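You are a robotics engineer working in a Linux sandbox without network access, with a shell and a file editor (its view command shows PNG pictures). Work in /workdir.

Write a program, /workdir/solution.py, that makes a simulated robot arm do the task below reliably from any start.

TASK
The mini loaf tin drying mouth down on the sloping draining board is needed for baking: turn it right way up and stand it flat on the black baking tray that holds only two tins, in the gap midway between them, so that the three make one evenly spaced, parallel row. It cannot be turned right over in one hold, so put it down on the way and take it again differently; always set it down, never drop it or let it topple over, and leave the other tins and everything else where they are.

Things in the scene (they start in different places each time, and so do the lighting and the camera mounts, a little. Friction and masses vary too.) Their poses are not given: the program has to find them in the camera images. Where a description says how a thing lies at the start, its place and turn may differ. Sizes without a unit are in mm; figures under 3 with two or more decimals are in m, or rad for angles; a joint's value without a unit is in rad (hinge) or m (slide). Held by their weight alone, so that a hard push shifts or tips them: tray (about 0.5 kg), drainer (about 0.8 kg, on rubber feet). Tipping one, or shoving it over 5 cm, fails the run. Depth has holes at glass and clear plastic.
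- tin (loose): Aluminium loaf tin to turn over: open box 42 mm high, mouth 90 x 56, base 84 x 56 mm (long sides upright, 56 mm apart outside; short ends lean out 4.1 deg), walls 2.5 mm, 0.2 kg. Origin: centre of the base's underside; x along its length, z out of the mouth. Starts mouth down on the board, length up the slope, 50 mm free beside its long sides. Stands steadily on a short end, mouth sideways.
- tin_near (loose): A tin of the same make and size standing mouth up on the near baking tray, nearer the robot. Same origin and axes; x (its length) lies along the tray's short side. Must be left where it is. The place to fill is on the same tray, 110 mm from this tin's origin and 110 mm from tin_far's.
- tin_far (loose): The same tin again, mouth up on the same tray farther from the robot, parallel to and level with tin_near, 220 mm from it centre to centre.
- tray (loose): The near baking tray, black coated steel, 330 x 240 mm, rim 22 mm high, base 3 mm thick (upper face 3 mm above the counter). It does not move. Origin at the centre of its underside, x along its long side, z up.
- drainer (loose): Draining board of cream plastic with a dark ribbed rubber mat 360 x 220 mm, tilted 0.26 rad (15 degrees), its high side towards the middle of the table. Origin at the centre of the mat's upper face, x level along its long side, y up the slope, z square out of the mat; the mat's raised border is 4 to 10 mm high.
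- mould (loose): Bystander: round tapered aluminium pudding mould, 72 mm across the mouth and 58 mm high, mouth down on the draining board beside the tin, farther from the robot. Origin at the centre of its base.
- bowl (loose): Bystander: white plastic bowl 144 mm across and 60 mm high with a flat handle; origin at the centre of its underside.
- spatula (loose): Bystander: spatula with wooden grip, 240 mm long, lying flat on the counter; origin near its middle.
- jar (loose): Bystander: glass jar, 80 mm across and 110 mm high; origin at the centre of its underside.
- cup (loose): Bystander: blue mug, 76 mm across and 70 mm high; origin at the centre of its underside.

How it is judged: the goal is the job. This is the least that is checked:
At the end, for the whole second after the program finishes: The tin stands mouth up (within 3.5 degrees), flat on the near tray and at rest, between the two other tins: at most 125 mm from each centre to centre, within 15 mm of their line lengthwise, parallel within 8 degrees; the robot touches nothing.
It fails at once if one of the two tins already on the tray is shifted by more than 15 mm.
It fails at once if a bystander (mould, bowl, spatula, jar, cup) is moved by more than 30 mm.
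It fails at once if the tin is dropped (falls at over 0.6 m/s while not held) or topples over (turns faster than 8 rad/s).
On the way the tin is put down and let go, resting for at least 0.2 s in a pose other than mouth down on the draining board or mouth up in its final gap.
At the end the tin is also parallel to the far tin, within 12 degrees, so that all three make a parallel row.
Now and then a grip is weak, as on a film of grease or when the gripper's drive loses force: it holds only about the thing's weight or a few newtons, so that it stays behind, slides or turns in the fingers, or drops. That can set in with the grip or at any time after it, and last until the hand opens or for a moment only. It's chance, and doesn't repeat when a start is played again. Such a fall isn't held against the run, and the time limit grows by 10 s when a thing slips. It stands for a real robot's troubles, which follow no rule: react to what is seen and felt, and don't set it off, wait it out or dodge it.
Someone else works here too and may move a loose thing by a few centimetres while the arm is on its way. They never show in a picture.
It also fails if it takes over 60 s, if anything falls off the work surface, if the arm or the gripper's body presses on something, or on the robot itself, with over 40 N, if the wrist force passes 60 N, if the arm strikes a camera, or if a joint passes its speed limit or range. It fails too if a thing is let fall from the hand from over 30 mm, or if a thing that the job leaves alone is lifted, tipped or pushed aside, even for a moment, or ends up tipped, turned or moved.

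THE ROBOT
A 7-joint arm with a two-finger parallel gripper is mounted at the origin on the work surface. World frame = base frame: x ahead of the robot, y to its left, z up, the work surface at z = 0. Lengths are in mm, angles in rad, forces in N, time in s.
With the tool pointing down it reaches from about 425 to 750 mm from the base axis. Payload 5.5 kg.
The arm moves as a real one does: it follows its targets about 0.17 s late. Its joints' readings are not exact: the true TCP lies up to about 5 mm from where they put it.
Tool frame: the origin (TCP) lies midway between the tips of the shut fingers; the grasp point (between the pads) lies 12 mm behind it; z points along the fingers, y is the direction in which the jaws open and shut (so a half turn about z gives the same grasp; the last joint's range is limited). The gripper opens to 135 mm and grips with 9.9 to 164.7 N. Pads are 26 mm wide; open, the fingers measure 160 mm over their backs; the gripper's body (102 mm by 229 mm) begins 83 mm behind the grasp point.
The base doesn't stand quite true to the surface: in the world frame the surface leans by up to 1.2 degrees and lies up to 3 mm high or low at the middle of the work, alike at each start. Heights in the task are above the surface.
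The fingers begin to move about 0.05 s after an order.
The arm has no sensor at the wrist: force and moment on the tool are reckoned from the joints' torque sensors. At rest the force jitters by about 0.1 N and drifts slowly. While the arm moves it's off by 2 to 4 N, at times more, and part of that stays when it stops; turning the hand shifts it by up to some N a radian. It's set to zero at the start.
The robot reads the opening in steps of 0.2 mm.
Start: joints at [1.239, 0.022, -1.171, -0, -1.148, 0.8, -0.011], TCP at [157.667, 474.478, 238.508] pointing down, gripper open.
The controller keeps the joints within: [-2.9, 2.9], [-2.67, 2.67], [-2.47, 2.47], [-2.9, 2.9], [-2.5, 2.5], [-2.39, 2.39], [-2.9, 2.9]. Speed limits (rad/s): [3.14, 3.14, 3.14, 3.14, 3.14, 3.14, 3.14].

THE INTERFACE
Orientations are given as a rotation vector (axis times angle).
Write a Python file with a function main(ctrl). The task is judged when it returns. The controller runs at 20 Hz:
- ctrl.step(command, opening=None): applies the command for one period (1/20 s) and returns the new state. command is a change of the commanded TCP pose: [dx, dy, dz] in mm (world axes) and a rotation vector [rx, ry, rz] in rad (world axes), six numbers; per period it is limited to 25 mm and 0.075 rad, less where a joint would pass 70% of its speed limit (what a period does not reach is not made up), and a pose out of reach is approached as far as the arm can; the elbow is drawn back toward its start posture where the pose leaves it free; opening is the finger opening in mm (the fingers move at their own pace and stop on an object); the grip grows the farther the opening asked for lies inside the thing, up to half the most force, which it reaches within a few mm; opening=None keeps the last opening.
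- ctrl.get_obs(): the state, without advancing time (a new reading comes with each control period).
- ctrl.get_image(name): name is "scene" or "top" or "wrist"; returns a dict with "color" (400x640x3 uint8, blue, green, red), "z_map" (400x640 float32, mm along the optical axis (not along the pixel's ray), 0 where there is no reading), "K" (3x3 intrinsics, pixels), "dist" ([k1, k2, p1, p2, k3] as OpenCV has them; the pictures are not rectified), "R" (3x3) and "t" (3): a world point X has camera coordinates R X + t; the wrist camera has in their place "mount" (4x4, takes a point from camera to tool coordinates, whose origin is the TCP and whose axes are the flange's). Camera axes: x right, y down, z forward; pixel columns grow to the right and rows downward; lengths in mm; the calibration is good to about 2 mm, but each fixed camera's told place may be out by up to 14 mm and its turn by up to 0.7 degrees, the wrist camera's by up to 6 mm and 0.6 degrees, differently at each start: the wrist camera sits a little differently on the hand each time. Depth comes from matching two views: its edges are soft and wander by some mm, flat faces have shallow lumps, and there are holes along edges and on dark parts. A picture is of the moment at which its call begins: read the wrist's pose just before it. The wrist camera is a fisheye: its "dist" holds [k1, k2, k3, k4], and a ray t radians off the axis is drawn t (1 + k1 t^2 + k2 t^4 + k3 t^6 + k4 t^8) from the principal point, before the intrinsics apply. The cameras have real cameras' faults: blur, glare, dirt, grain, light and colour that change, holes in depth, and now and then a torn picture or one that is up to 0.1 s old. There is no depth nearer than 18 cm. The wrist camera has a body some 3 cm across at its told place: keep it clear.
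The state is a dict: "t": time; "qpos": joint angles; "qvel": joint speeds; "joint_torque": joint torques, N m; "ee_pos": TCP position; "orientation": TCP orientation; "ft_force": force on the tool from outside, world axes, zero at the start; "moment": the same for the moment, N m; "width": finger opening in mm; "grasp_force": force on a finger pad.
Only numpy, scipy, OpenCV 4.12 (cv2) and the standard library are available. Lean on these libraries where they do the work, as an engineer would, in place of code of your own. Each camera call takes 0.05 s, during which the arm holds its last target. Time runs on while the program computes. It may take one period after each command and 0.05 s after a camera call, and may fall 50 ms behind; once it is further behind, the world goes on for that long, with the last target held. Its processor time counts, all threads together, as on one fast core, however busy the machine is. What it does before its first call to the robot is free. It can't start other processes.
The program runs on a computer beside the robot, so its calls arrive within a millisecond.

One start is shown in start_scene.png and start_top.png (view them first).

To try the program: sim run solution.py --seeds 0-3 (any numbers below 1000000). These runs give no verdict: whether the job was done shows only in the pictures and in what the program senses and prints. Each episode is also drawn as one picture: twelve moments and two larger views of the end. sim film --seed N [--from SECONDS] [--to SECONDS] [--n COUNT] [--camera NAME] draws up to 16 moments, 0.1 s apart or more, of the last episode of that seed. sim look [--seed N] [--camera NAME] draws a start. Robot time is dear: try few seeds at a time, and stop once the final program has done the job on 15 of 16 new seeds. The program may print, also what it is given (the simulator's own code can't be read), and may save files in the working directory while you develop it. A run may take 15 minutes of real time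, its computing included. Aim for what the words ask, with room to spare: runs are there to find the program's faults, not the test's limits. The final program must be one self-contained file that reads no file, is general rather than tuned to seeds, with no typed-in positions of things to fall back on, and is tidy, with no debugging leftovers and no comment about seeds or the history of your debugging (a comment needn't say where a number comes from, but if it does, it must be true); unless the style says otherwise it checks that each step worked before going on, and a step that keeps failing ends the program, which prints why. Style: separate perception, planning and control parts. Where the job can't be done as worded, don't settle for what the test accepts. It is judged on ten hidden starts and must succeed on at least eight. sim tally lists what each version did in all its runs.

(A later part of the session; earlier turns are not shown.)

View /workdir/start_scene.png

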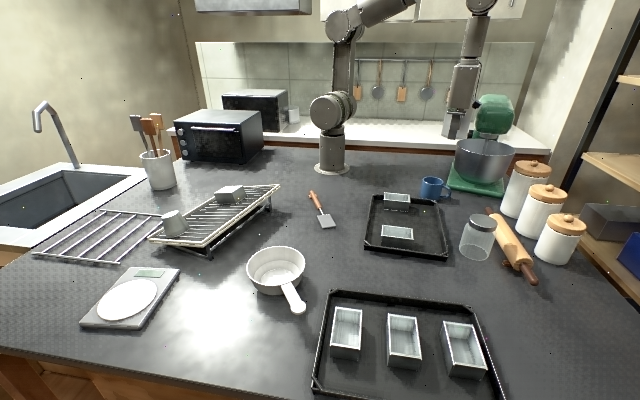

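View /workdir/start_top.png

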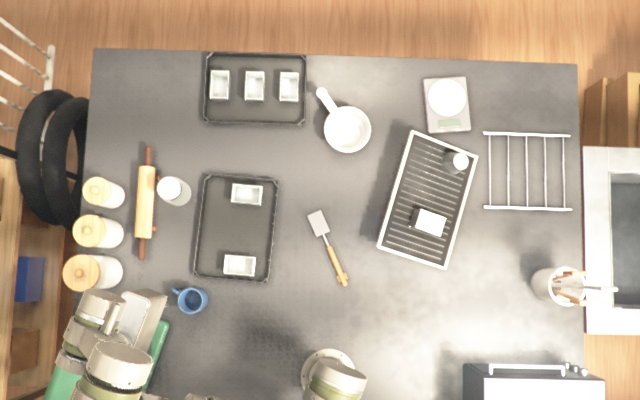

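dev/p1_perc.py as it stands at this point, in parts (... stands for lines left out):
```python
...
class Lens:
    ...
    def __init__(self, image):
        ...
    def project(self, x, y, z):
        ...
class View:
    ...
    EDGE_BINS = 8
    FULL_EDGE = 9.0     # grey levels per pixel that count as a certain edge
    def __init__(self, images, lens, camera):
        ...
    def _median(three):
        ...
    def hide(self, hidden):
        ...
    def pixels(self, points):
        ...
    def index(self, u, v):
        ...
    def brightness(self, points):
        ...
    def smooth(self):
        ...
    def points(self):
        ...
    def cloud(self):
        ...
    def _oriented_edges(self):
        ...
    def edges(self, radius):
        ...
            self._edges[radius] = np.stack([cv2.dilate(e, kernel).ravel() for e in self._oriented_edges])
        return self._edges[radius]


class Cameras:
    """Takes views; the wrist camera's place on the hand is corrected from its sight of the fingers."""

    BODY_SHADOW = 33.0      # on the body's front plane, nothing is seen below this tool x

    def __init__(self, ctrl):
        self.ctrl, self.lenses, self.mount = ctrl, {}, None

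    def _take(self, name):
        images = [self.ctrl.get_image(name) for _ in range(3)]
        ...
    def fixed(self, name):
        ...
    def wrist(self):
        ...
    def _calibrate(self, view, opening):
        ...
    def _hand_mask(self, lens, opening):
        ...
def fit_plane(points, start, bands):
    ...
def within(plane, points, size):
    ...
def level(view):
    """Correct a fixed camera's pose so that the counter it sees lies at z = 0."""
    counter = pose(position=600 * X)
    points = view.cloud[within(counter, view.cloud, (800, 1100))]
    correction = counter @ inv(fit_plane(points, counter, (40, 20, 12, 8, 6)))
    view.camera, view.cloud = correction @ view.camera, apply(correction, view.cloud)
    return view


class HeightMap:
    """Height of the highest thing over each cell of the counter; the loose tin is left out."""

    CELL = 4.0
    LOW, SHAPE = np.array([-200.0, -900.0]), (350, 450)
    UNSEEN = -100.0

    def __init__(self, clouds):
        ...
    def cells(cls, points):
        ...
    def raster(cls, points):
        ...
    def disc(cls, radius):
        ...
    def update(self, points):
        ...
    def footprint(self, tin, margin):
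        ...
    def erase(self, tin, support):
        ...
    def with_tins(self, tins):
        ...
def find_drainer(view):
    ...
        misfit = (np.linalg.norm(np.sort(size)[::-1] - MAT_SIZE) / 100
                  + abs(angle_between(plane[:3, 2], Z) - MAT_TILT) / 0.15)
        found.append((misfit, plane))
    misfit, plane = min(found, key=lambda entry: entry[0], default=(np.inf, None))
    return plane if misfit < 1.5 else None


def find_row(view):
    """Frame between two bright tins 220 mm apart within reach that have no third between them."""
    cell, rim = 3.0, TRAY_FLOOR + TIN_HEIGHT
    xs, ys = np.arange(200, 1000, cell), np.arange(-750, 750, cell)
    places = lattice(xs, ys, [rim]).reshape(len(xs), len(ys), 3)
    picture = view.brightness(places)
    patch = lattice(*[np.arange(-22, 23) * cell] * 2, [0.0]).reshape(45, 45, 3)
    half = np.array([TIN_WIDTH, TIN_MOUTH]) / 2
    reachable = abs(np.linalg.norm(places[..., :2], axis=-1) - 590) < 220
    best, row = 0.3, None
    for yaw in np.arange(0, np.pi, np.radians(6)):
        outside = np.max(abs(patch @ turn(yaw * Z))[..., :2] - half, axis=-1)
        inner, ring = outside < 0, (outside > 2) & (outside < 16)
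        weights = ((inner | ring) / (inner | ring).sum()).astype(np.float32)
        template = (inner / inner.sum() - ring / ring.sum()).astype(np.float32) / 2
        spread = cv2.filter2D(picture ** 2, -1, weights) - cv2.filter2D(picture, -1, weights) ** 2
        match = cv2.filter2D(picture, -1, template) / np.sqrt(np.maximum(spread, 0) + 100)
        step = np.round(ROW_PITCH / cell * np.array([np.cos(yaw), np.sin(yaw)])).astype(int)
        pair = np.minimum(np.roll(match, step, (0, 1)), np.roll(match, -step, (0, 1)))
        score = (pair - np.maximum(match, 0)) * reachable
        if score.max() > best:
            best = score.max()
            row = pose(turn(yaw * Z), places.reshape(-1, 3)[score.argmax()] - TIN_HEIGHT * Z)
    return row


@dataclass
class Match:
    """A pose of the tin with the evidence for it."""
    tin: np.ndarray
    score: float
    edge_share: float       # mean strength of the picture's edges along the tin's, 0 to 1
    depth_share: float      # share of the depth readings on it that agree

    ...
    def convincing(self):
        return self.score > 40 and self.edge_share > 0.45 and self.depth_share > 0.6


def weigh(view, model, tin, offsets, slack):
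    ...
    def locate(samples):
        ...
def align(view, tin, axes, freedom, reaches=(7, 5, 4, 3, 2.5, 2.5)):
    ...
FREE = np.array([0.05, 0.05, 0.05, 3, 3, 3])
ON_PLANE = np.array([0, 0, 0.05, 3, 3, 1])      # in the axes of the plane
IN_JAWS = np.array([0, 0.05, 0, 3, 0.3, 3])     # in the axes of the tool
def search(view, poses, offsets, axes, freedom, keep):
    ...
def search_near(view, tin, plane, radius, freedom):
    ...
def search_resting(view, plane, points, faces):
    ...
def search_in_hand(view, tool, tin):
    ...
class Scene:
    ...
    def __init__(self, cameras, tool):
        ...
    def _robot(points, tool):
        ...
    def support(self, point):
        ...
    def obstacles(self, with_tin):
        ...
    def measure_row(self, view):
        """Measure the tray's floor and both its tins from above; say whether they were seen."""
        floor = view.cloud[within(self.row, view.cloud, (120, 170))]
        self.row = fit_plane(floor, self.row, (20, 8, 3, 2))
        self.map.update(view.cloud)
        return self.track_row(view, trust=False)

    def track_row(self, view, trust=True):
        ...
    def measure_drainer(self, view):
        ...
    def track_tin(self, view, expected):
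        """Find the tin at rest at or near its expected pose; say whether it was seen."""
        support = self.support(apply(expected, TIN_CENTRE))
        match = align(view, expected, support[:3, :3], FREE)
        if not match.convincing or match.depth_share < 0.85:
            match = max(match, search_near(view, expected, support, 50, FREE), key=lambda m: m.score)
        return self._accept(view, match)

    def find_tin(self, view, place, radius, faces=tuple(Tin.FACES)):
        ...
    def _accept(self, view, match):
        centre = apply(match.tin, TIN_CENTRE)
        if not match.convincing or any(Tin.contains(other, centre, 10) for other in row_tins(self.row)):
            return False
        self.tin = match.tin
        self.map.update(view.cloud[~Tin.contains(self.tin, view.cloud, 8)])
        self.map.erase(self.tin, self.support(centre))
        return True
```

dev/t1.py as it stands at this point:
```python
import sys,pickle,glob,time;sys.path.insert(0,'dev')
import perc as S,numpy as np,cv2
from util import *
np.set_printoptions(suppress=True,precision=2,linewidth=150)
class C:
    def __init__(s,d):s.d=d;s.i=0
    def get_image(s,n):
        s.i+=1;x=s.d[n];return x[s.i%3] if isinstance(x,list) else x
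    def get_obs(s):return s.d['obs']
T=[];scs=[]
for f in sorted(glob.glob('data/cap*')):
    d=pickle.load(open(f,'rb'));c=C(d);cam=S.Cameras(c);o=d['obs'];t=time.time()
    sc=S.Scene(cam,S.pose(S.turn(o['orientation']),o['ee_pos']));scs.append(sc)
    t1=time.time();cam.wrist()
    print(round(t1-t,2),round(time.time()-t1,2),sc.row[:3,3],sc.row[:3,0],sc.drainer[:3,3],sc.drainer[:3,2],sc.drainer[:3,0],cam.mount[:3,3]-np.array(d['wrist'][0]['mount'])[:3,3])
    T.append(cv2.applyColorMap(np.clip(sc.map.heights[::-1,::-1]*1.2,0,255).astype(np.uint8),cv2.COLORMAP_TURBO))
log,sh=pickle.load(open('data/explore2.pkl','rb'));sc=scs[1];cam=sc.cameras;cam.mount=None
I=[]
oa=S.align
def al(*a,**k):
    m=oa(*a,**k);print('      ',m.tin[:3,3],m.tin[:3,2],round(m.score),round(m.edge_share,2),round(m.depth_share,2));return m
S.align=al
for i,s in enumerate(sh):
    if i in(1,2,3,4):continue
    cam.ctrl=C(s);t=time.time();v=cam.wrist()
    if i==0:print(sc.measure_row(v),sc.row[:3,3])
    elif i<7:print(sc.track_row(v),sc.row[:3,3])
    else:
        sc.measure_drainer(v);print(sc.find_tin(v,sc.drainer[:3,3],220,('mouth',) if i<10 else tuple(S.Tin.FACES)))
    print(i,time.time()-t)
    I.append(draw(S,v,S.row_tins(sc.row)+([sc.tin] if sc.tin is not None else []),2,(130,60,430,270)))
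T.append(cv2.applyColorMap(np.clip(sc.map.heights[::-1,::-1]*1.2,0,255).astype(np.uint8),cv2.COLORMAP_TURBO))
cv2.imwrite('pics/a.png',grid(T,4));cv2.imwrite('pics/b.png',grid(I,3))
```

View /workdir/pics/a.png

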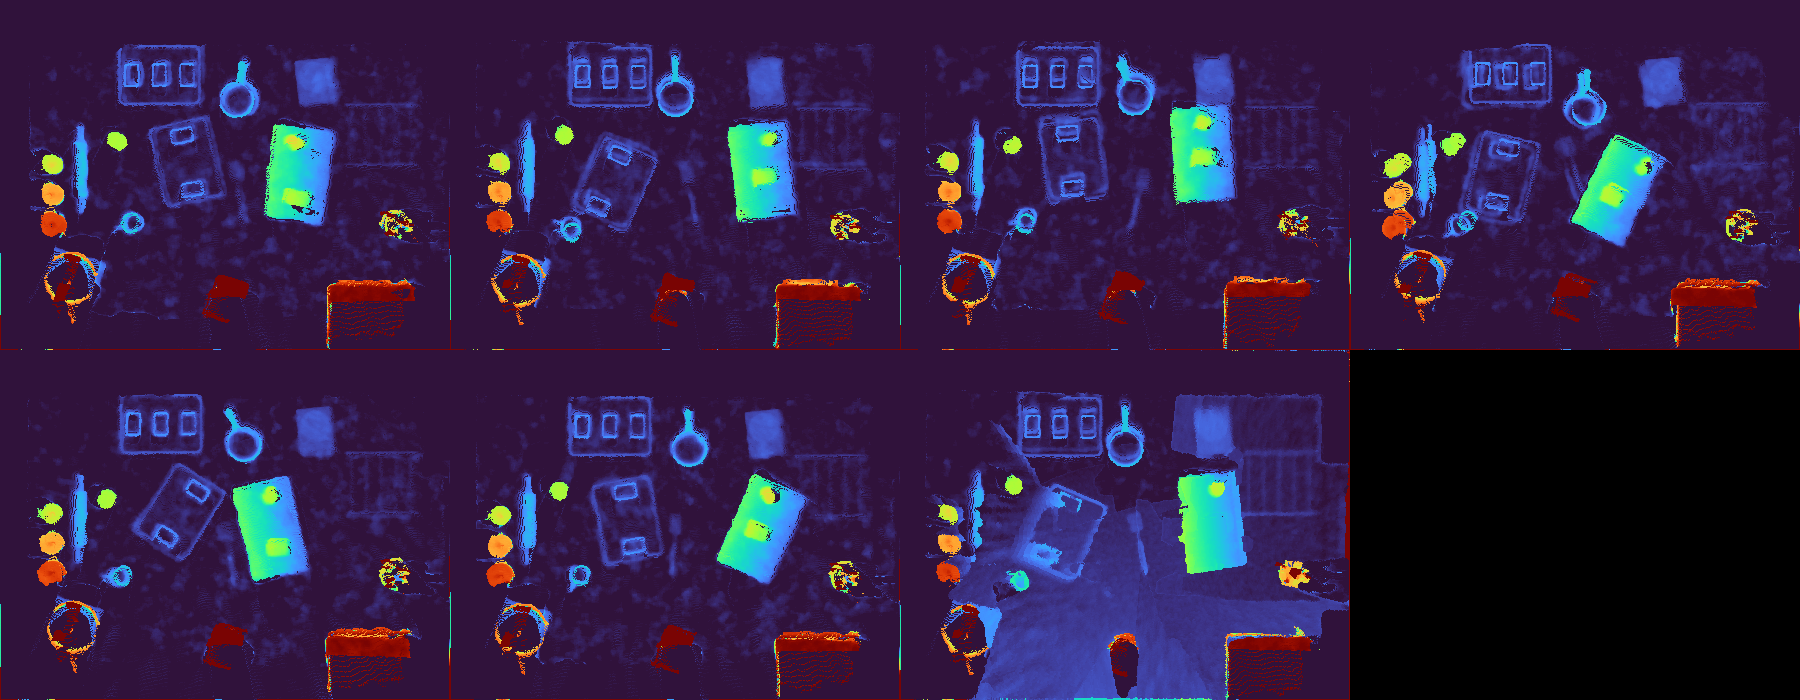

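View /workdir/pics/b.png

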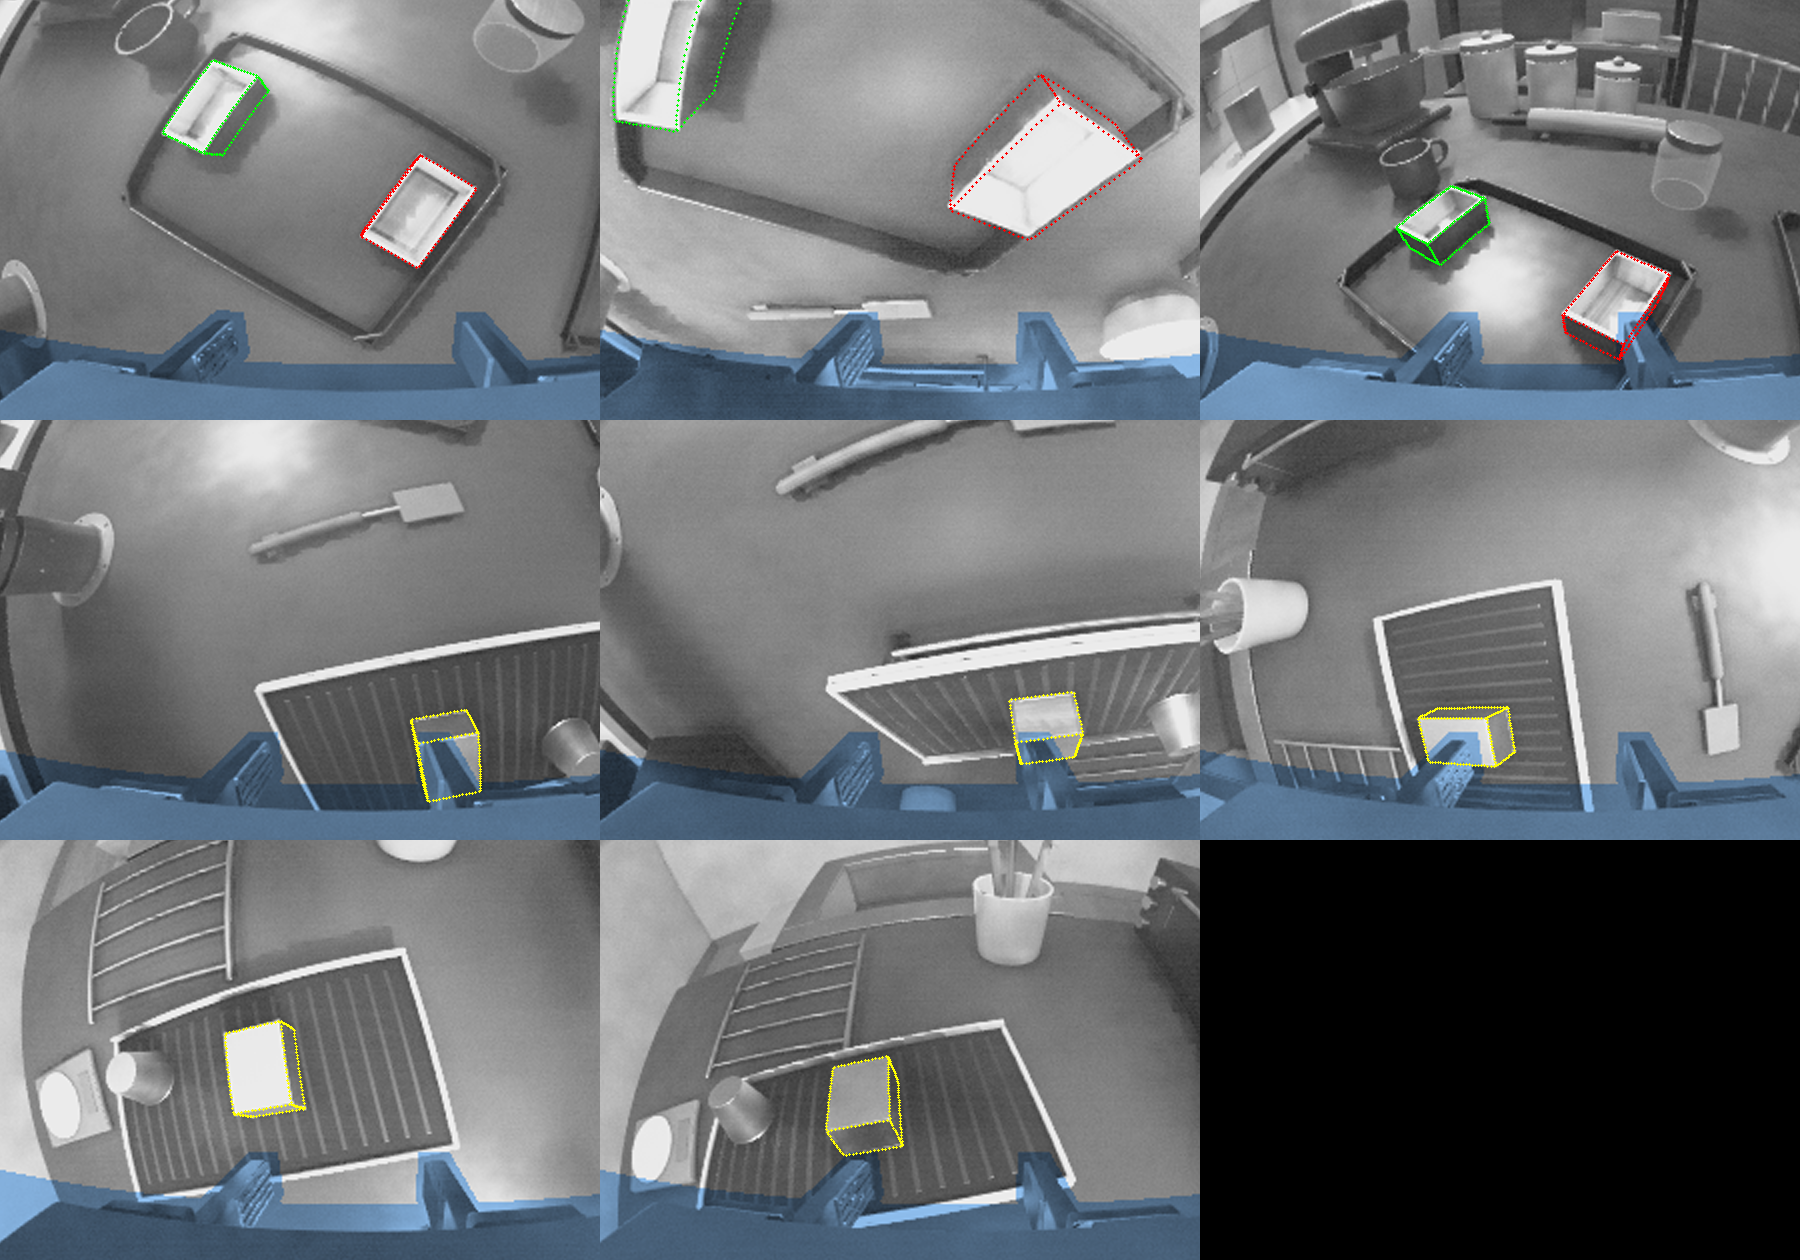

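```bash
cd /workdir; python3 - <<'E'
s=open('dev/p1_perc.py').read()
a=s.index('def find_row');b=s.index('@dataclass\nclass Match')
s=s[:a]+'''def find_row(view):
    """Frame between two bright tins 220 mm apart within reach that have no third between them."""
    cell, count = 3.0, 400
    grid = lattice(*[(np.arange(count) - count / 2) * cell] * 2, [0.0]).reshape(count, count, 3)
    middle = np.array([550.0, 0.0, TRAY_FLOOR + TIN_HEIGHT])
    picture = view.brightness(middle + grid)
    reachable = (abs(np.linalg.norm((middle + grid)[..., :2], axis=-1) - 590) < 220).astype(np.uint8)
    inner = tuple(2 * int(size / cell / 2) + 1 for size in (TIN_MOUTH, TIN_WIDTH))
    outer = (inner[0] + 10, inner[1] + 10)
    pitch = round(ROW_PITCH / cell)
    best, row = 0.3, None
    for degrees in range(0, 180, 6):
        warp = cv2.getRotationMatrix2D((count / 2, count / 2), -degrees, 1)
        turned, allowed = (cv2.warpAffine(image, warp, (count, count)) for image in (picture, reachable))
        mean = cv2.blur(turned, outer)
        spread = np.maximum(cv2.blur(turned ** 2, outer) - mean ** 2, 0)
        match = (cv2.blur(turned, inner) - mean) / np.sqrt(spread + 100)
        pair = np.minimum(np.roll(match, pitch, axis=0), np.roll(match, -pitch, axis=0))
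        score = (pair - np.maximum(match, 0)) * allowed
        if score.max() > best:
            best, rotation = score.max(), turn(np.radians(degrees) * Z)
            row = pose(rotation, middle + rotation @ grid.reshape(-1, 3)[score.argmax()] - TIN_HEIGHT * Z)
    return row


'''+s[b:]
s=s.replace('''        self.map.update(view.cloud)
        return self.track_row(view, trust=False)
''','''        seen = self.track_row(view, trust=False)
        if seen:
            self._map(view, row_tins(self.row))
        return seen
''')
s=s.replace('''        self.map.update(view.cloud[~Tin.contains(self.tin, view.cloud, 8)])
        self.map.erase(self.tin, self.support(centre))
        return True
''','''        self._map(view, row_tins(self.row) + [self.tin])
        return True

    def _map(self, view, tins):
        """Enter what the wrist camera sees close by; tins are kept as poses, not as heights."""
        points = view.cloud[np.linalg.norm(view.cloud - view.camera[:3, 3], axis=1) < 450]
        for tin in tins:
            points = points[~Tin.contains(tin, points, 8)]
        self.map.update(points)
        for tin in tins:
            self.map.erase(tin, self.support(apply(tin, TIN_CENTRE)))
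''')
s=s.replace("BODY_SHADOW = 33.0","BODY_SHADOW = 31.0").replace("self.edge_share > 0.45 and self.depth_share > 0.6","self.edge_share > 0.55 and self.depth_share > 0.8")
s=s.replace("the loose tin is left out","the tins are left out").replace("if not match.convincing or match.depth_share < 0.85:","if not match.convincing or match.depth_share < 0.9:")
open('dev/p1_perc.py','w').write(s)
E
cat > dev/p2_plan.py <<'E'
# ======================================================================================
# Planning
# ======================================================================================

STANDOFF = 85.0             # the hand approaches and leaves this far along its fingers
HOVER = 24.0                # the tin is lifted and lowered straight over this height
MAX_LEAN = np.radians(62)
MAX_TWIST = 2.65            # of the last joint
DOWN = turn(np.pi * Y)      # hand upright, heading zero


def backed(tool, distance=STANDOFF):
    return shifted(tool, -distance * tool[:3, 2])


def lean(tool):
    return angle_between(tool[:3, 2], -Z)


def wrist_azimuth(tool):
    x, y, _ = backed(tool, WRIST_BACK)[:3, 3]
    return np.arctan2(y, x)


def attitude(tool):
    """The hand's lean as a world rotation vector, and its heading about the vertical."""
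    axis = np.cross(-Z, tool[:3, 2])
    swing = axis / np.sinc(lean(tool) / np.pi)
    upright = turn(-swing) @ tool[:3, :3]
    return swing, np.arctan2(-upright[1, 0], -upright[0, 0])


def twist(tool):
    """Close to the angle of the last joint, whose range limits the heading."""
    return (wrist_azimuth(tool) - attitude(tool)[1] + np.pi) % (2 * np.pi) - np.pi


def reachable(tool):
    wrist = backed(tool, WRIST_BACK)[:3, 3]
    return (lean(tool) <= MAX_LEAN and np.hypot(*wrist[:2]) > 250 and np.linalg.norm(wrist - SHOULDER) < 840
            and np.hypot(*tool[:2, 3]) > 220 and abs(twist(tool)) < MAX_TWIST)


def between(start, goal, count):
    """Poses on the straight line between two, turning the way round that the last joint allows."""
    (swing0, heading0), (swing1, _) = attitude(start), attitude(goal)
    change = wrist_azimuth(goal) - twist(goal) - wrist_azimuth(start) + twist(start)
    s = np.linspace(0, 1, count)[:, None]
    heading = Rotation.from_rotvec((heading0 + s * change) * Z)
    own = (1 - s) * (turn(-heading0 * Z) @ swing0) + s * (turn(-(heading0 + change) * Z) @ swing1)
    rotations = (heading * Rotation.from_rotvec(own)).as_matrix() @ DOWN
    return [pose(r, p) for r, p in zip(rotations, (1 - s) * start[:3, 3] + s * goal[:3, 3])]


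def look_poses(target, along, tool, distance=330.0):
    """Upright hand poses, handiest first, that put `target` well inside the wrist camera's depth view."""
    poses = []
    for axis in (along, -along, np.cross(Z, along), np.cross(along, Z)):
        rotation = frame(np.zeros(3), -Z, np.cross(Z, axis))[:3, :3]
        poses.append(pose(rotation, target - rotation @ (100.0, -40.0, distance - 194.0)))
    return sorted(filter(reachable, poses), key=lambda p: abs(twist(p) - twist(tool)) + 2 * (abs(p[:3, 1] @ along) < 0.7))


class Clearance:
    """How far the hand stays above the height map."""

    def __init__(self, heights):
        self.close = cv2.dilate(heights, HeightMap.disc(4))
        self.wide = cv2.dilate(heights, HeightMap.disc(12))
        self.travel = cv2.dilate(heights, HeightMap.disc(20))

    @staticmethod
    def _body():
        half_x, half_y = BODY_HALF
        front = lattice(span(-half_x, half_x, 17), span(-half_y, half_y, 16), [BODY_FRONT])
        flanks = lattice((-half_x, half_x), span(-half_y, half_y, 16), span(-300, BODY_FRONT - 18, 18))
        camera = lattice((70, 104), (2, 22, 42), span(-300, -174, 18))
        around = np.linspace(0, 2 * np.pi, 12, endpoint=False)
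        wrist = [(65 * np.cos(a), 65 * np.sin(a), z) for a in around for z in span(-WRIST_BACK - 40, -300, 25)]
        return np.r_[front, flanks, camera, wrist]

    BODY = _body()
    FINGER = lattice(span(-PAD_HALF, PAD_HALF, 9), span(0, FINGER_THICKNESS, 7), span(BODY_FRONT, 0, 8))

    @classmethod
    def fingers(cls, opening):
        finger = cls.FINGER + opening / 2 * Y
        return np.r_[finger, finger * (1, -1, 1)]

    @staticmethod
    def above(heights, points):
        return np.min(points[..., 2] - heights[HeightMap.cells(points)], axis=-1)

    def penalty(self, tool, opening):
        """Cost of working at `tool`: zero with room to spare, infinite where the hand would touch."""
        fingers = self.above(self.close, apply(tool, self.fingers(opening)))
        body = self.above(self.wide, apply(tool, self.BODY))
        if fingers < 1 or body < 4:
            return np.inf
        return max(0, 9 - fingers) ** 2 / 12 + max(0, 22 - body) ** 2 / 60

    def route(self, start, goal, opening, held=None):
        """Poses from `start` to `goal`, arched just enough for the hand and any held tin to pass."""
        poses = np.array(between(start, goal, 25))
        parts = [self.BODY, self.fingers(opening)] + ([] if held is None else [apply(held, COARSE_TIN.face_points)])
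        points = np.concatenate(parts) @ poses[:, :3, :3].transpose(0, 2, 1) + poses[:, None, :3, 3]
        room = self.above(self.travel, points)
        s = np.linspace(0, 1, len(poses))
        wanted = np.minimum(20, np.minimum(room[0] + 120 * s, room[-1] + 120 * (1 - s)))
        outline = np.r_[np.c_[s, np.maximum(wanted - room, 0)], [(0, -1), (1, -1)]]
        arch = outline[np.sort(ConvexHull(outline).vertices)[:-2]]
        poses[:, 2, 3] += np.interp(s, *arch.T)
        return list(poses)


@dataclass
class Placement:
    face: str               # the face set down
    tin: np.ndarray         # in the row's frame
    holds_left: int


@dataclass
class Hold:
    held: np.ndarray        # the tin in the tool's frame
    width: float            # of the tin between the pads
    opening: float          # on the way in
    placement: Placement


def placements(jaw, may_finish):
    """Ways to set the tin down in the tray's gap with its gripped axis `jaw` along the row."""
    if jaw[1]:
        stages = {"base": 0 if may_finish else None, "end": 1, "mouth": 2}
    else:
        stages = {"base": 1, "side": 2, "mouth": 3}
    return [Placement(face, shifted(Tin.resting(down, sign * jaw), aside * Y), left)
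            for face, left in stages.items() if left is not None
            for down, sign, aside in product(Tin.FACES[face], (1, -1), (0, -30, 30) if left else (0,))]


def placing_cost(placement, held, width, row, start, clearance):
    """Cost of taking the tin, held as `held` with the hand at `start`, to `placement`."""
    tool = row @ placement.tin @ inv(held)
    if not reachable(tool):
        return np.inf
    return (100 * placement.holds_left + (lean(tool) / 0.6) ** 4 / 2 + 1.5 * abs(twist(tool) - twist(start))
            + np.hypot(*apply(placement.tin, TIN_CENTRE)[:2]) / 60 + clearance.penalty(tool, width + 24))


def plan_placement(held, width, scene, tool, may_finish):
    """The best way to set down a tin already in the hand, or None."""
    clearance = Clearance(scene.obstacles(with_tin=False))
    jaw = Y if abs(held[1, 1]) > 0.7 else X
    options = [(placing_cost(p, held, width, scene.row, tool, clearance), p) for p in placements(jaw, may_finish)]
    cost, placement = min(options, key=lambda entry: entry[0])
    return placement if np.isfinite(cost) else None


def grasps(tin):
    """Gripped axis, width, depth held back and tool pose of every grasp near the tin's centre of mass."""
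    for jaw, width in ((Y, TIN_WIDTH), (X, (TIN_BASE + TIN_MOUTH) / 2)):
        axis = tin[:3, :3] @ jaw
        if abs(axis[2]) > 0.65:
            continue
        for sign, angle, back in product((1, -1), np.radians(span(-60, 60, 4)), (0, 6, 12, 18)):
            approach = turn(angle * axis) @ unit(axis * axis[2] - Z)
            rotation = np.c_[np.cross(sign * axis, approach), sign * axis, approach]
            yield jaw, width, back, pose(rotation, apply(tin, TIN_BALANCE) + (GRASP_DEPTH - back) * approach)


def plan_hold(scene, tool, may_finish):
    """The grasp and placement that leave the fewest holds to do and have the most room, or None."""
    clearance = Clearance(scene.obstacles(with_tin=False))
    targets = {tuple(jaw): placements(jaw, may_finish) for jaw in (X, Y)}
    rotations = {jaw: np.array([(scene.row @ p.tin)[:3, :3] for p in options]) for jaw, options in targets.items()}
    candidates = []
    for jaw, width, back, grasp in grasps(scene.tin):
        held = inv(scene.tin) @ grasp
        downward = -(rotations[tuple(jaw)] @ held[:3, 2])[:, 2]
        options = [p for p, cosine in zip(targets[tuple(jaw)], downward) if cosine > np.cos(MAX_LEAN)]
        if options:
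            cost = (lean(grasp) / 0.6) ** 4 / 2 + back / 12
            candidates.append((cost + 100 * min(p.holds_left for p in options), cost, width, grasp, options))
    best, hold = np.inf, None
    for bound, cost, width, grasp, options in sorted(candidates, key=lambda entry: entry[0]):
        if bound >= best:
            break
        if not reachable(grasp):
            continue
        room, opening = min((clearance.penalty(grasp, width + spare) + extra, width + spare)
                            for spare, extra in ((32, 0), (18, 1.5)))
        cost += room + 1.5 * abs(twist(grasp) - twist(tool))
        held = inv(grasp) @ scene.tin
        for placement in options:
            if cost + 100 * placement.holds_left < best:
                total = cost + placing_cost(placement, held, width, scene.row, grasp, clearance)
                if total < best:
                    best, hold = total, Hold(held, width, opening, placement)
    return hold


def settled(tin, support):
    """The tin's pose with the fit's small tilt taken out if it lies flat on `support`."""
    _, normal, tilt = Tin.lowest_face(tin, support[:3, 2])
    if tilt > np.radians(4):
        return tin
    centre = apply(tin, TIN_CENTRE)
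    return pose(turn(np.cross(tin[:3, :3] @ normal, -support[:3, 2])), centre) @ shifted(tin, -centre)


def row_error(tin, row):
    """Distance and turn from the middle of the gap, or None unless the tin stands flat, mouth up, near it."""
    local = inv(row) @ tin
    distance = np.hypot(*local[:2, 3])
    if angle_between(local[:3, 2], Z) > np.radians(6) or distance > 40:
        return None
    return distance, np.arcsin(min(1.0, abs(local[0, 0])))


E
cat > dev/p3_ctrl.py <<'E'
# ======================================================================================
# Control
# ======================================================================================

PERIOD = 0.05


@dataclass(frozen=True)
class Pace:
    speed: float
    turn_rate: float
    ramp: int               # periods to reach full speed
    force_limit: float      # change of force that stops the move


TRAVEL = Pace(380.0, 1.25, 6, 25.0)
CARRY = Pace(260.0, 1.0, 7, 20.0)
APPROACH = Pace(130.0, 0.6, 4, 12.0)


class Blocked(Exception):
    """The hand met something on its way."""


class Dropped(Exception):
    """The tin is no longer between the fingers."""


class Arm:
    """Moves the hand along poses while watching the force on it and the grip."""

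    def __init__(self, ctrl):
        self.ctrl, self.state = ctrl, ctrl.get_obs()
        self.target = self.tool
        self.gripped = None     # width of the tin in the fingers

    @property
    def tool(self):
        return pose(turn(self.state["orientation"]), self.state["ee_pos"])

    @property
    def force(self):
        return np.array(self.state["ft_force"])

    @property
    def opening(self):
        return self.state["width"]

    def step(self, target=None, opening=None):
        target = self.target if target is None else target
        rotation = Rotation.from_matrix(target[:3, :3] @ self.target[:3, :3].T).as_rotvec()
        self.state = self.ctrl.step(np.r_[target[:3, 3] - self.target[:3, 3], rotation], opening)
        self.target = target
        if self.gripped is not None and self.opening < self.gripped - 5:
            self.gripped = None
            raise Dropped

    def settle(self):
        for _ in range(16):
            self.step()
            if np.max(np.abs(self.state["qvel"])) < 0.012:
                break

    def follow(self, poses, pace, opening=None, settle=True):
        """Run along `poses`, which begin at the present target."""
        poses = np.array(poses)
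        positions, rotations = poses[:, :3, 3], Rotation.from_matrix(poses[:, :3, :3])
        durations = np.maximum(np.linalg.norm(np.diff(positions, axis=0), axis=1) / pace.speed,
                               (rotations[1:] * rotations[:-1].inv()).magnitude() / pace.turn_rate)
        times = np.r_[0, np.cumsum(durations + 1e-6)]
        progress = np.cumsum(np.convolve(np.ones(int(times[-1] / PERIOD) + 1), np.ones(pace.ramp)))
        ticks = np.minimum(progress / progress[-1], 1) * times[-1]
        path = zip(Slerp(times, rotations)(ticks).as_matrix(),
                   np.column_stack([np.interp(ticks, times, axis) for axis in positions.T]))
        trail, rest = [self.tool], self.force
        for rotation, position in path:
            self.step(pose(rotation, position), opening)
            trail.append(self.tool)
            if np.linalg.norm(self.force - rest) > pace.force_limit:
                self._withdraw(trail[max(0, len(trail) - 5)])
                raise Blocked
        if settle:
            self.settle()
            self._make_up()

    def move(self, goal, pace, **options):
        self.follow([self.target, goal], pace, **options)

    def _withdraw(self, goal):
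        distance, angle = pose_gap(self.target, goal)
        for target in between(self.target, goal, 2 + int(max(distance / 24, angle / 0.06)))[1:]:
            self.step(target)
        self.settle()

    def _make_up(self):
        """Make up for motion that the controller cut short at a joint's speed limit."""
        distance, angle = pose_gap(self.tool, self.target)
        if distance > 3 or angle > 0.012:
            goal, self.target = self.target, self.tool
            self.move(goal, APPROACH, settle=False)
            self.settle()
            if pose_gap(self.tool, goal)[0] > 5:
                self.target = self.tool
                raise Blocked

    def grip(self, width):
        """Close on the tin; say whether the fingers stopped at about its `width`."""
        for count in range(25):
            before = self.opening
            self.step(opening=max(width - 10, self.opening - 16))
            if count > 3 and abs(self.opening - before) < 0.3:
                break
        self.step(opening=width - 10)
        if abs(self.opening - width) < 5:
            self.gripped = self.opening
        return self.gripped is not None

    def release(self, opening):
        self.gripped = None
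        start = self.opening
        for asked in (start - 1.5, start - 0.5, start, start + 1, start + 3):
            self.step(opening=asked)
        for _ in range(15):
            self.step(opening=min(opening, MAX_OPENING))
            if self.opening > min(opening, MAX_OPENING) - 4:
                break

    def touch_down(self, direction, distance):
        """Creep up to `distance` along `direction` until something carries the tin; say whether it does."""
        creep, readings = 0.5, []
        for _ in range(int(distance / creep) + 3):
            self.step(shifted(self.target, creep * direction))
            readings.append(-self.force @ direction)
            if len(readings) > 4 and readings[-1] - np.median(readings[-9:-2]) > 4.0:
                self.step(shifted(self.target, -3 * creep * direction))
                self.settle()
                return True
        self.settle()
        return False


E
cat > dev/p4_task.py <<'E'
# ======================================================================================
# Task
# ======================================================================================

class Job:
    """Looks, plans and moves, one hold at a time, until the tin stands in the row."""

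    MAX_HOLDS = 7
    GOOD_ENOUGH = (7.0, np.radians(4))

    def __init__(self, ctrl):
        self.arm, self.cameras = Arm(ctrl), Cameras(ctrl)
        self.scene = Scene(self.cameras, self.arm.tool)
        self.put_down_on_the_way = False

    def say(self, text):
        print(f"{self.arm.state['t']:5.1f} s  {text}")

    def run(self):
        self.find_row()
        self.find_tin_on_drainer()
        for _ in range(self.MAX_HOLDS):
            if self.finished():
                return
            try:
                self.set_down(*self.pick_up())
            except (Dropped, Blocked) as trouble:
                self.say("the tin is not in the fingers" if isinstance(trouble, Dropped) else "the hand met something")
                self.recover()
        if not self.finished():
            raise Failure(f"the tin is not in place after {self.MAX_HOLDS} holds")

    def finished(self):
        scene = self.scene
        support = scene.support(apply(scene.tin, TIN_CENTRE))
        face, _, tilt = Tin.lowest_face(scene.tin, support[:3, 2])
        error = row_error(scene.tin, scene.row)
        self.say(f"the tin lies on its {face} at {apply(scene.tin, TIN_CENTRE).round()}, {np.degrees(tilt):.1f} deg from flat")
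        if error is None:
            self.put_down_on_the_way |= not (face == "mouth" and support is scene.drainer)
            return False
        self.say(f"it is {error[0]:.1f} mm and {np.degrees(error[1]):.1f} deg from its place in the row")
        return self.put_down_on_the_way and all(np.less(error, self.GOOD_ENOUGH))

    def go(self, goal, opening=None, held=None):
        clearance = Clearance(self.scene.obstacles(with_tin=held is None))
        route = clearance.route(self.arm.target, goal, opening or self.arm.opening, held)
        self.arm.follow(route, TRAVEL if held is None else CARRY, opening)

    def views_of(self, target, along):
        """Wrist views of a place from one standpoint after another."""
        for standpoint in look_poses(target, along, self.arm.tool)[:2]:
            self.go(standpoint)
            yield self.cameras.wrist()

    def find_row(self):
        row, start = self.scene.row, self.arm.target
        away = unit((row[:3, 3] - start[:3, 3]) * (1, 1, 0))
        self.arm.move(shifted(start, 130 * away), TRAVEL, settle=False)
        if not any(self.scene.measure_row(view) for view in self.views_of(row[:3, 3], row[:3, 0])):
            raise Failure("the wrist camera does not confirm the two tins on the tray")

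    def find_tin_on_drainer(self):
        drainer = self.scene.drainer
        for view in self.views_of(drainer[:3, 3], drainer[:3, 0]):
            self.scene.measure_drainer(view)
            if self.scene.find_tin(view, drainer[:3, 3], 220, ("mouth",)):
                return
        raise Failure("no tin is seen on the draining board")

    def find_tin_near(self, place):
        """Search for the tin around `place`, then over the tray, the drainer and the counter between."""
        scene = self.scene
        scene.tin = None
        tray, drainer = scene.row[:3, 3], scene.drainer[:3, 3]
        middle = (tray + drainer) / 2
        for x, y, _ in (place, middle, drainer, tray, middle - 220 * X, middle + 180 * X):
            target = np.array([x, y, scene.support(np.array([x, y, 100.0]))[2, 3]])
            for standpoint in look_poses(target, scene.row[:3, 0], self.arm.tool, 360)[:1]:
                self.go(standpoint)
                if scene.find_tin(self.cameras.wrist(), target, 240):
                    return
        raise Failure("the tin is nowhere to be seen")

    def recover(self):
        """Open the hand, take it clear and find where the tin is now."""
        arm = self.arm
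        arm.settle()
        if arm.gripped is not None:
            raise Failure("the way is blocked while the tin is in the hand")
        place = arm.tool[:3, 3]
        arm.release(arm.opening + 30)
        arm.move(backed(arm.target, 50), APPROACH, settle=False)
        self.find_tin_near(place)

    def line_up(self):
        """Bring the open hand to the standoff of a grasp that a last look confirms."""
        scene, hold = self.scene, None
        for _ in range(5):
            if hold is None:
                scene.tin = settled(scene.tin, scene.support(apply(scene.tin, TIN_CENTRE)))
                hold = plan_hold(scene, self.arm.tool, self.put_down_on_the_way)
                if hold is None:
                    raise Failure("the tin lies where the hand cannot take it without touching something")
            expected = scene.tin
            self.go(backed(expected @ inv(hold.held)), hold.opening)
            view = self.cameras.wrist()
            if scene.support(apply(expected, TIN_CENTRE)) is scene.row:
                scene.track_row(view)
            if scene.track_tin(view, expected):
                distance, angle = pose_gap(scene.tin, expected)
                if distance < 10 and angle < 0.15:
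                    scene.tin = settled(scene.tin, scene.support(apply(scene.tin, TIN_CENTRE)))
                    return hold
                self.say(f"the tin has moved by {distance:.0f} mm")
            else:
                self.say("the tin is not where it was")
                self.find_tin_near(apply(expected, TIN_CENTRE))
            hold = None
        raise Failure("the tin is never where it was last seen")

    def pick_up(self):
        """Grip and lift the tin; returns the hold and the pose to set the tin down in."""
        arm, scene = self.arm, self.scene
        hold = self.line_up()
        source, grasp = scene.tin, scene.tin @ inv(hold.held)
        arm.follow([arm.target, backed(grasp, 0.7 * STANDOFF), grasp], APPROACH)
        if not arm.grip(hold.width):
            raise Dropped
        up = scene.support(apply(source, TIN_CENTRE))[:3, 2]
        self.say(f"gripped at {arm.opening:.1f} mm, leaning {np.degrees(lean(grasp)):.0f} deg, to set it on its {hold.placement.face}")
        arm.move(shifted(grasp, HOVER * up), APPROACH)
        self.check_grip(hold)
        return hold,

    def check_grip(self, hold):
        """Measure how the tin sits in the fingers; say whether it has slipped."""
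        view, tool = self.cameras.wrist(), self.arm.tool
        expected = tool @ hold.held
        match = align(view, expected, tool[:3, :3], IN_JAWS)
        self.say(f"in hand {Tin.gap(match.tin, expected)} {match.score:.0f} {match.edge_share:.2f} {match.depth_share:.2f}")

    def set_down(self, hold):
        arm, scene = self.arm, self.scene
        up = scene.row[:3, 2]
        goal = scene.row @ hold.placement.tin @ inv(hold.held)
        self.go(shifted(goal, HOVER * up), held=hold.held)
        self.check_grip(hold)
        arm.move(shifted(goal, 7 * up), APPROACH)
        felt = arm.touch_down(-up, 14)
        self.say(f"touch {felt} {(arm.tool - goal)[:3, 3]}")
        self.check_grip(hold)
        expected = arm.tool @ hold.held
        arm.release(hold.width + 24)
        arm.move(backed(arm.target), APPROACH)
        view = self.cameras.wrist()
        scene.track_row(view)
        if not scene.track_tin(view, expected):
            self.find_tin_near(apply(expected, TIN_CENTRE))


def main(ctrl):
    try:
        job = Job(ctrl)
        job.run()
        job.say("done")
    except Failure as failure:
        print(f"stopped: {failure}")
E
cat > dev/wrap.py <<'E'


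# ---- development recorder (not part of the solution) ----
_main=main
def main(ctrl):
    import pickle,os,time,traceback
    ev=[];states=[]
    class R:
        def step(s,c,o=None):
            st=ctrl.step(c,o);states.append(dict(st,cmd=np.array(c),op=o));return st
        def get_obs(s):return ctrl.get_obs()
        def get_image(s,n):
            o=ctrl.get_obs();im=ctrl.get_image(n);ev.append([n,o,im,[]]);return im
    g=globals();oa=g['align']
    def al(view,tin,*a,**k):
        m=oa(view,tin,*a,**k);ev[-1][3].append((tin,m.tin,m.score,m.edge_share,m.depth_share,view.camera));return m
    g['align']=al
    if 'hook' in g: g['hook'](ctrl)
    try:_main(R())
    except BaseException: traceback.print_exc();raise
    finally:
        name='/workdir/data/r_%d_%d'%(time.time(),int(ev[0][2]['t'][0]*1000)%100000)
        for e in ev:
            im=e[2]=dict(e[2]);im['z_map']=(np.clip(im['z_map'],0,6000)*10).astype(np.uint16)
            im['color']=cv2.cvtColor(im['color'],cv2.COLOR_BGR2GRAY)
        pickle.dump((ev[:78],states),open(name+'.pkl','wb'));print(name)
E
cat > dev/build.sh <<'E'
cd /workdir; cat dev/p0_head.py dev/p1_perc.py dev/p2_plan.py dev/p3_ctrl.py dev/p4_task.py > solution.py; cat solution.py dev/wrap.py > dev/rec.py; cat dev/p0_head.py dev/p1_perc.py > dev/perc.py
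E
sh dev/build.sh
cat > dev/t2.py <<'E'
import sys,pickle,glob,time;sys.path.insert(0,'.')
import solution as S,numpy as np,cv2
np.set_printoptions(suppress=True,precision=2,linewidth=150)
exec(open('dev/t1.py').read().split('np.set_printoptions(suppress=True,precision=2,linewidth=150)')[1].split('T=[]')[0])
scs=[]
for f in sorted(glob.glob('data/cap*')):
    d=pickle.load(open(f,'rb'));c=C(d);cam=S.Cameras(c);o=d['obs'];t=time.time();tool=S.pose(S.turn(o['orientation']),o['ee_pos'])
    sc=S.Scene(cam,tool);scs.append(sc);print(round(time.time()-t,2),sc.row[:3,3],sc.row[:3,0],[(p[:3,3],round(S.twist(p),2)) for p in S.look_poses(sc.row[:3,3],sc.row[:3,0],tool)[:2]])
log,sh=pickle.load(open('data/explore2.pkl','rb'));sc=scs[1];cam=sc.cameras
print(max(abs(S.twist(S.pose(S.turn(l['orientation']),l['ee_pos']))-l['qpos'][6]) for l in log))
cam.ctrl=C(sh[0]);sc.measure_row(cam.wrist());cam.ctrl=C(sh[10]);v=cam.wrist();sc.measure_drainer(v);sc.find_tin(v,sc.drainer[:3,3],220,('mouth',))
o=sh[10]['obs'];tool=S.pose(S.turn(o['orientation']),o['ee_pos'])
for k in range(2):
    t=time.time();h=S.plan_hold(sc,tool,k>0);g=sc.tin@S.inv(h.held);p=sc.row@h.placement.tin@S.inv(h.held)
    print(time.time()-t,h.placement.face,h.opening,S.inv(h.held)[:3,3],np.degrees([S.lean(g),S.lean(p)]),g[:3,2],p[:3,2],S.twist(g),S.twist(p))
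    r=S.Clearance(sc.obstacles(False)).route(S.shifted(g,24*S.Z),S.shifted(p,24*S.Z),56,h.held);print(np.array(r)[::3,:3,3],S.pose_gap(r[-1],S.shifted(p,24*S.Z)))
    sc.tin=sc.row@h.placement.tin;tool=p
E
OMP_NUM_THREADS=1 python3 dev/t2.py
```

```text
0.56 [548.34 137.66   3.  ] [0.98 0.21 0.  ] [(array([488.42, 227.16, 139.  ]), np.float64(-1.34)), (array([608.26,  48.17, 139.  ]), np.float64(1.44))]
0.46 [493.82 264.74   3.  ] [-0.91  0.41  0.  ] [(array([497.95, 372.36, 139.  ]), np.float64(-0.51)), (array([489.69, 157.11, 139.  ]), np.float64(2.3))]
0.54 [578.46 217.16   3.  ] [0.99 0.1  0.  ] [(array([528.22, 312.44, 139.  ]), np.float64(-1.14)), (array([628.69, 121.89, 139.  ]), np.float64(1.66))]
0.64 [482.01 315.02   3.  ] [-0.98  0.21  0.  ] [(array([463.68, 421.15, 139.  ]), np.float64(-0.62)), (array([500.35, 208.89, 139.  ]), np.float64(2.18))]
0.64 [541.31 176.89   3.  ] [-0.81  0.59  0.  ] [(array([567.73, 281.3 , 139.  ]), np.float64(-0.48)), (array([514.9 ,  72.48, 139.  ]), np.float64(2.34))]
0.47 [521.92 181.06   3.  ] [0.99 0.1  0.  ] [(array([471.69, 276.33, 139.  ]), np.float64(-1.15)), (array([572.15,  85.79, 139.  ]), np.float64(1.61))]
0.08611279104559455
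0.2671632766723633 end 88.0 [ 9.24  0.   23.66] [36.03 43.19] [ 0.01 -0.59 -0.81] [ 0.25  0.64 -0.73] -1.8584622566537077 -1.1576815629204849
[[ 492.62 -357.78  109.31]
 [ 491.75 -279.41  137.11]
 [ 490.89 -201.04  153.3 ]
 [ 490.02 -122.67  139.24]
 [ 489.15  -44.3   125.18]
 [ 488.29   34.07  111.12]
 [ 487.42  112.44   97.06]
 [ 486.55  190.81   83.01]
 [ 485.69  269.18   67.05]] (np.float64(0.0), 4.600025729883863e-16)
0.14542031288146973 base 88.0 [ 0.  0. 16.] [48.01 37.92] [-0.29 -0.68 -0.67] [ 0.22  0.57 -0.79] -0.45074291321546767 -1.0988134427115988
[[482.66 261.55  75.8 ]
 [482.84 262.11  74.4 ]
 [483.02 262.68  72.94]
 [483.2  263.24  70.58]
 [483.38 263.81  67.33]
 [483.56 264.37  63.71]
 [483.74 264.94  59.44]
 [483.92 265.5   54.08]
 [484.1  266.07  48.72]] (np.float64(0.0), 4.2526547672600713e-16)
```

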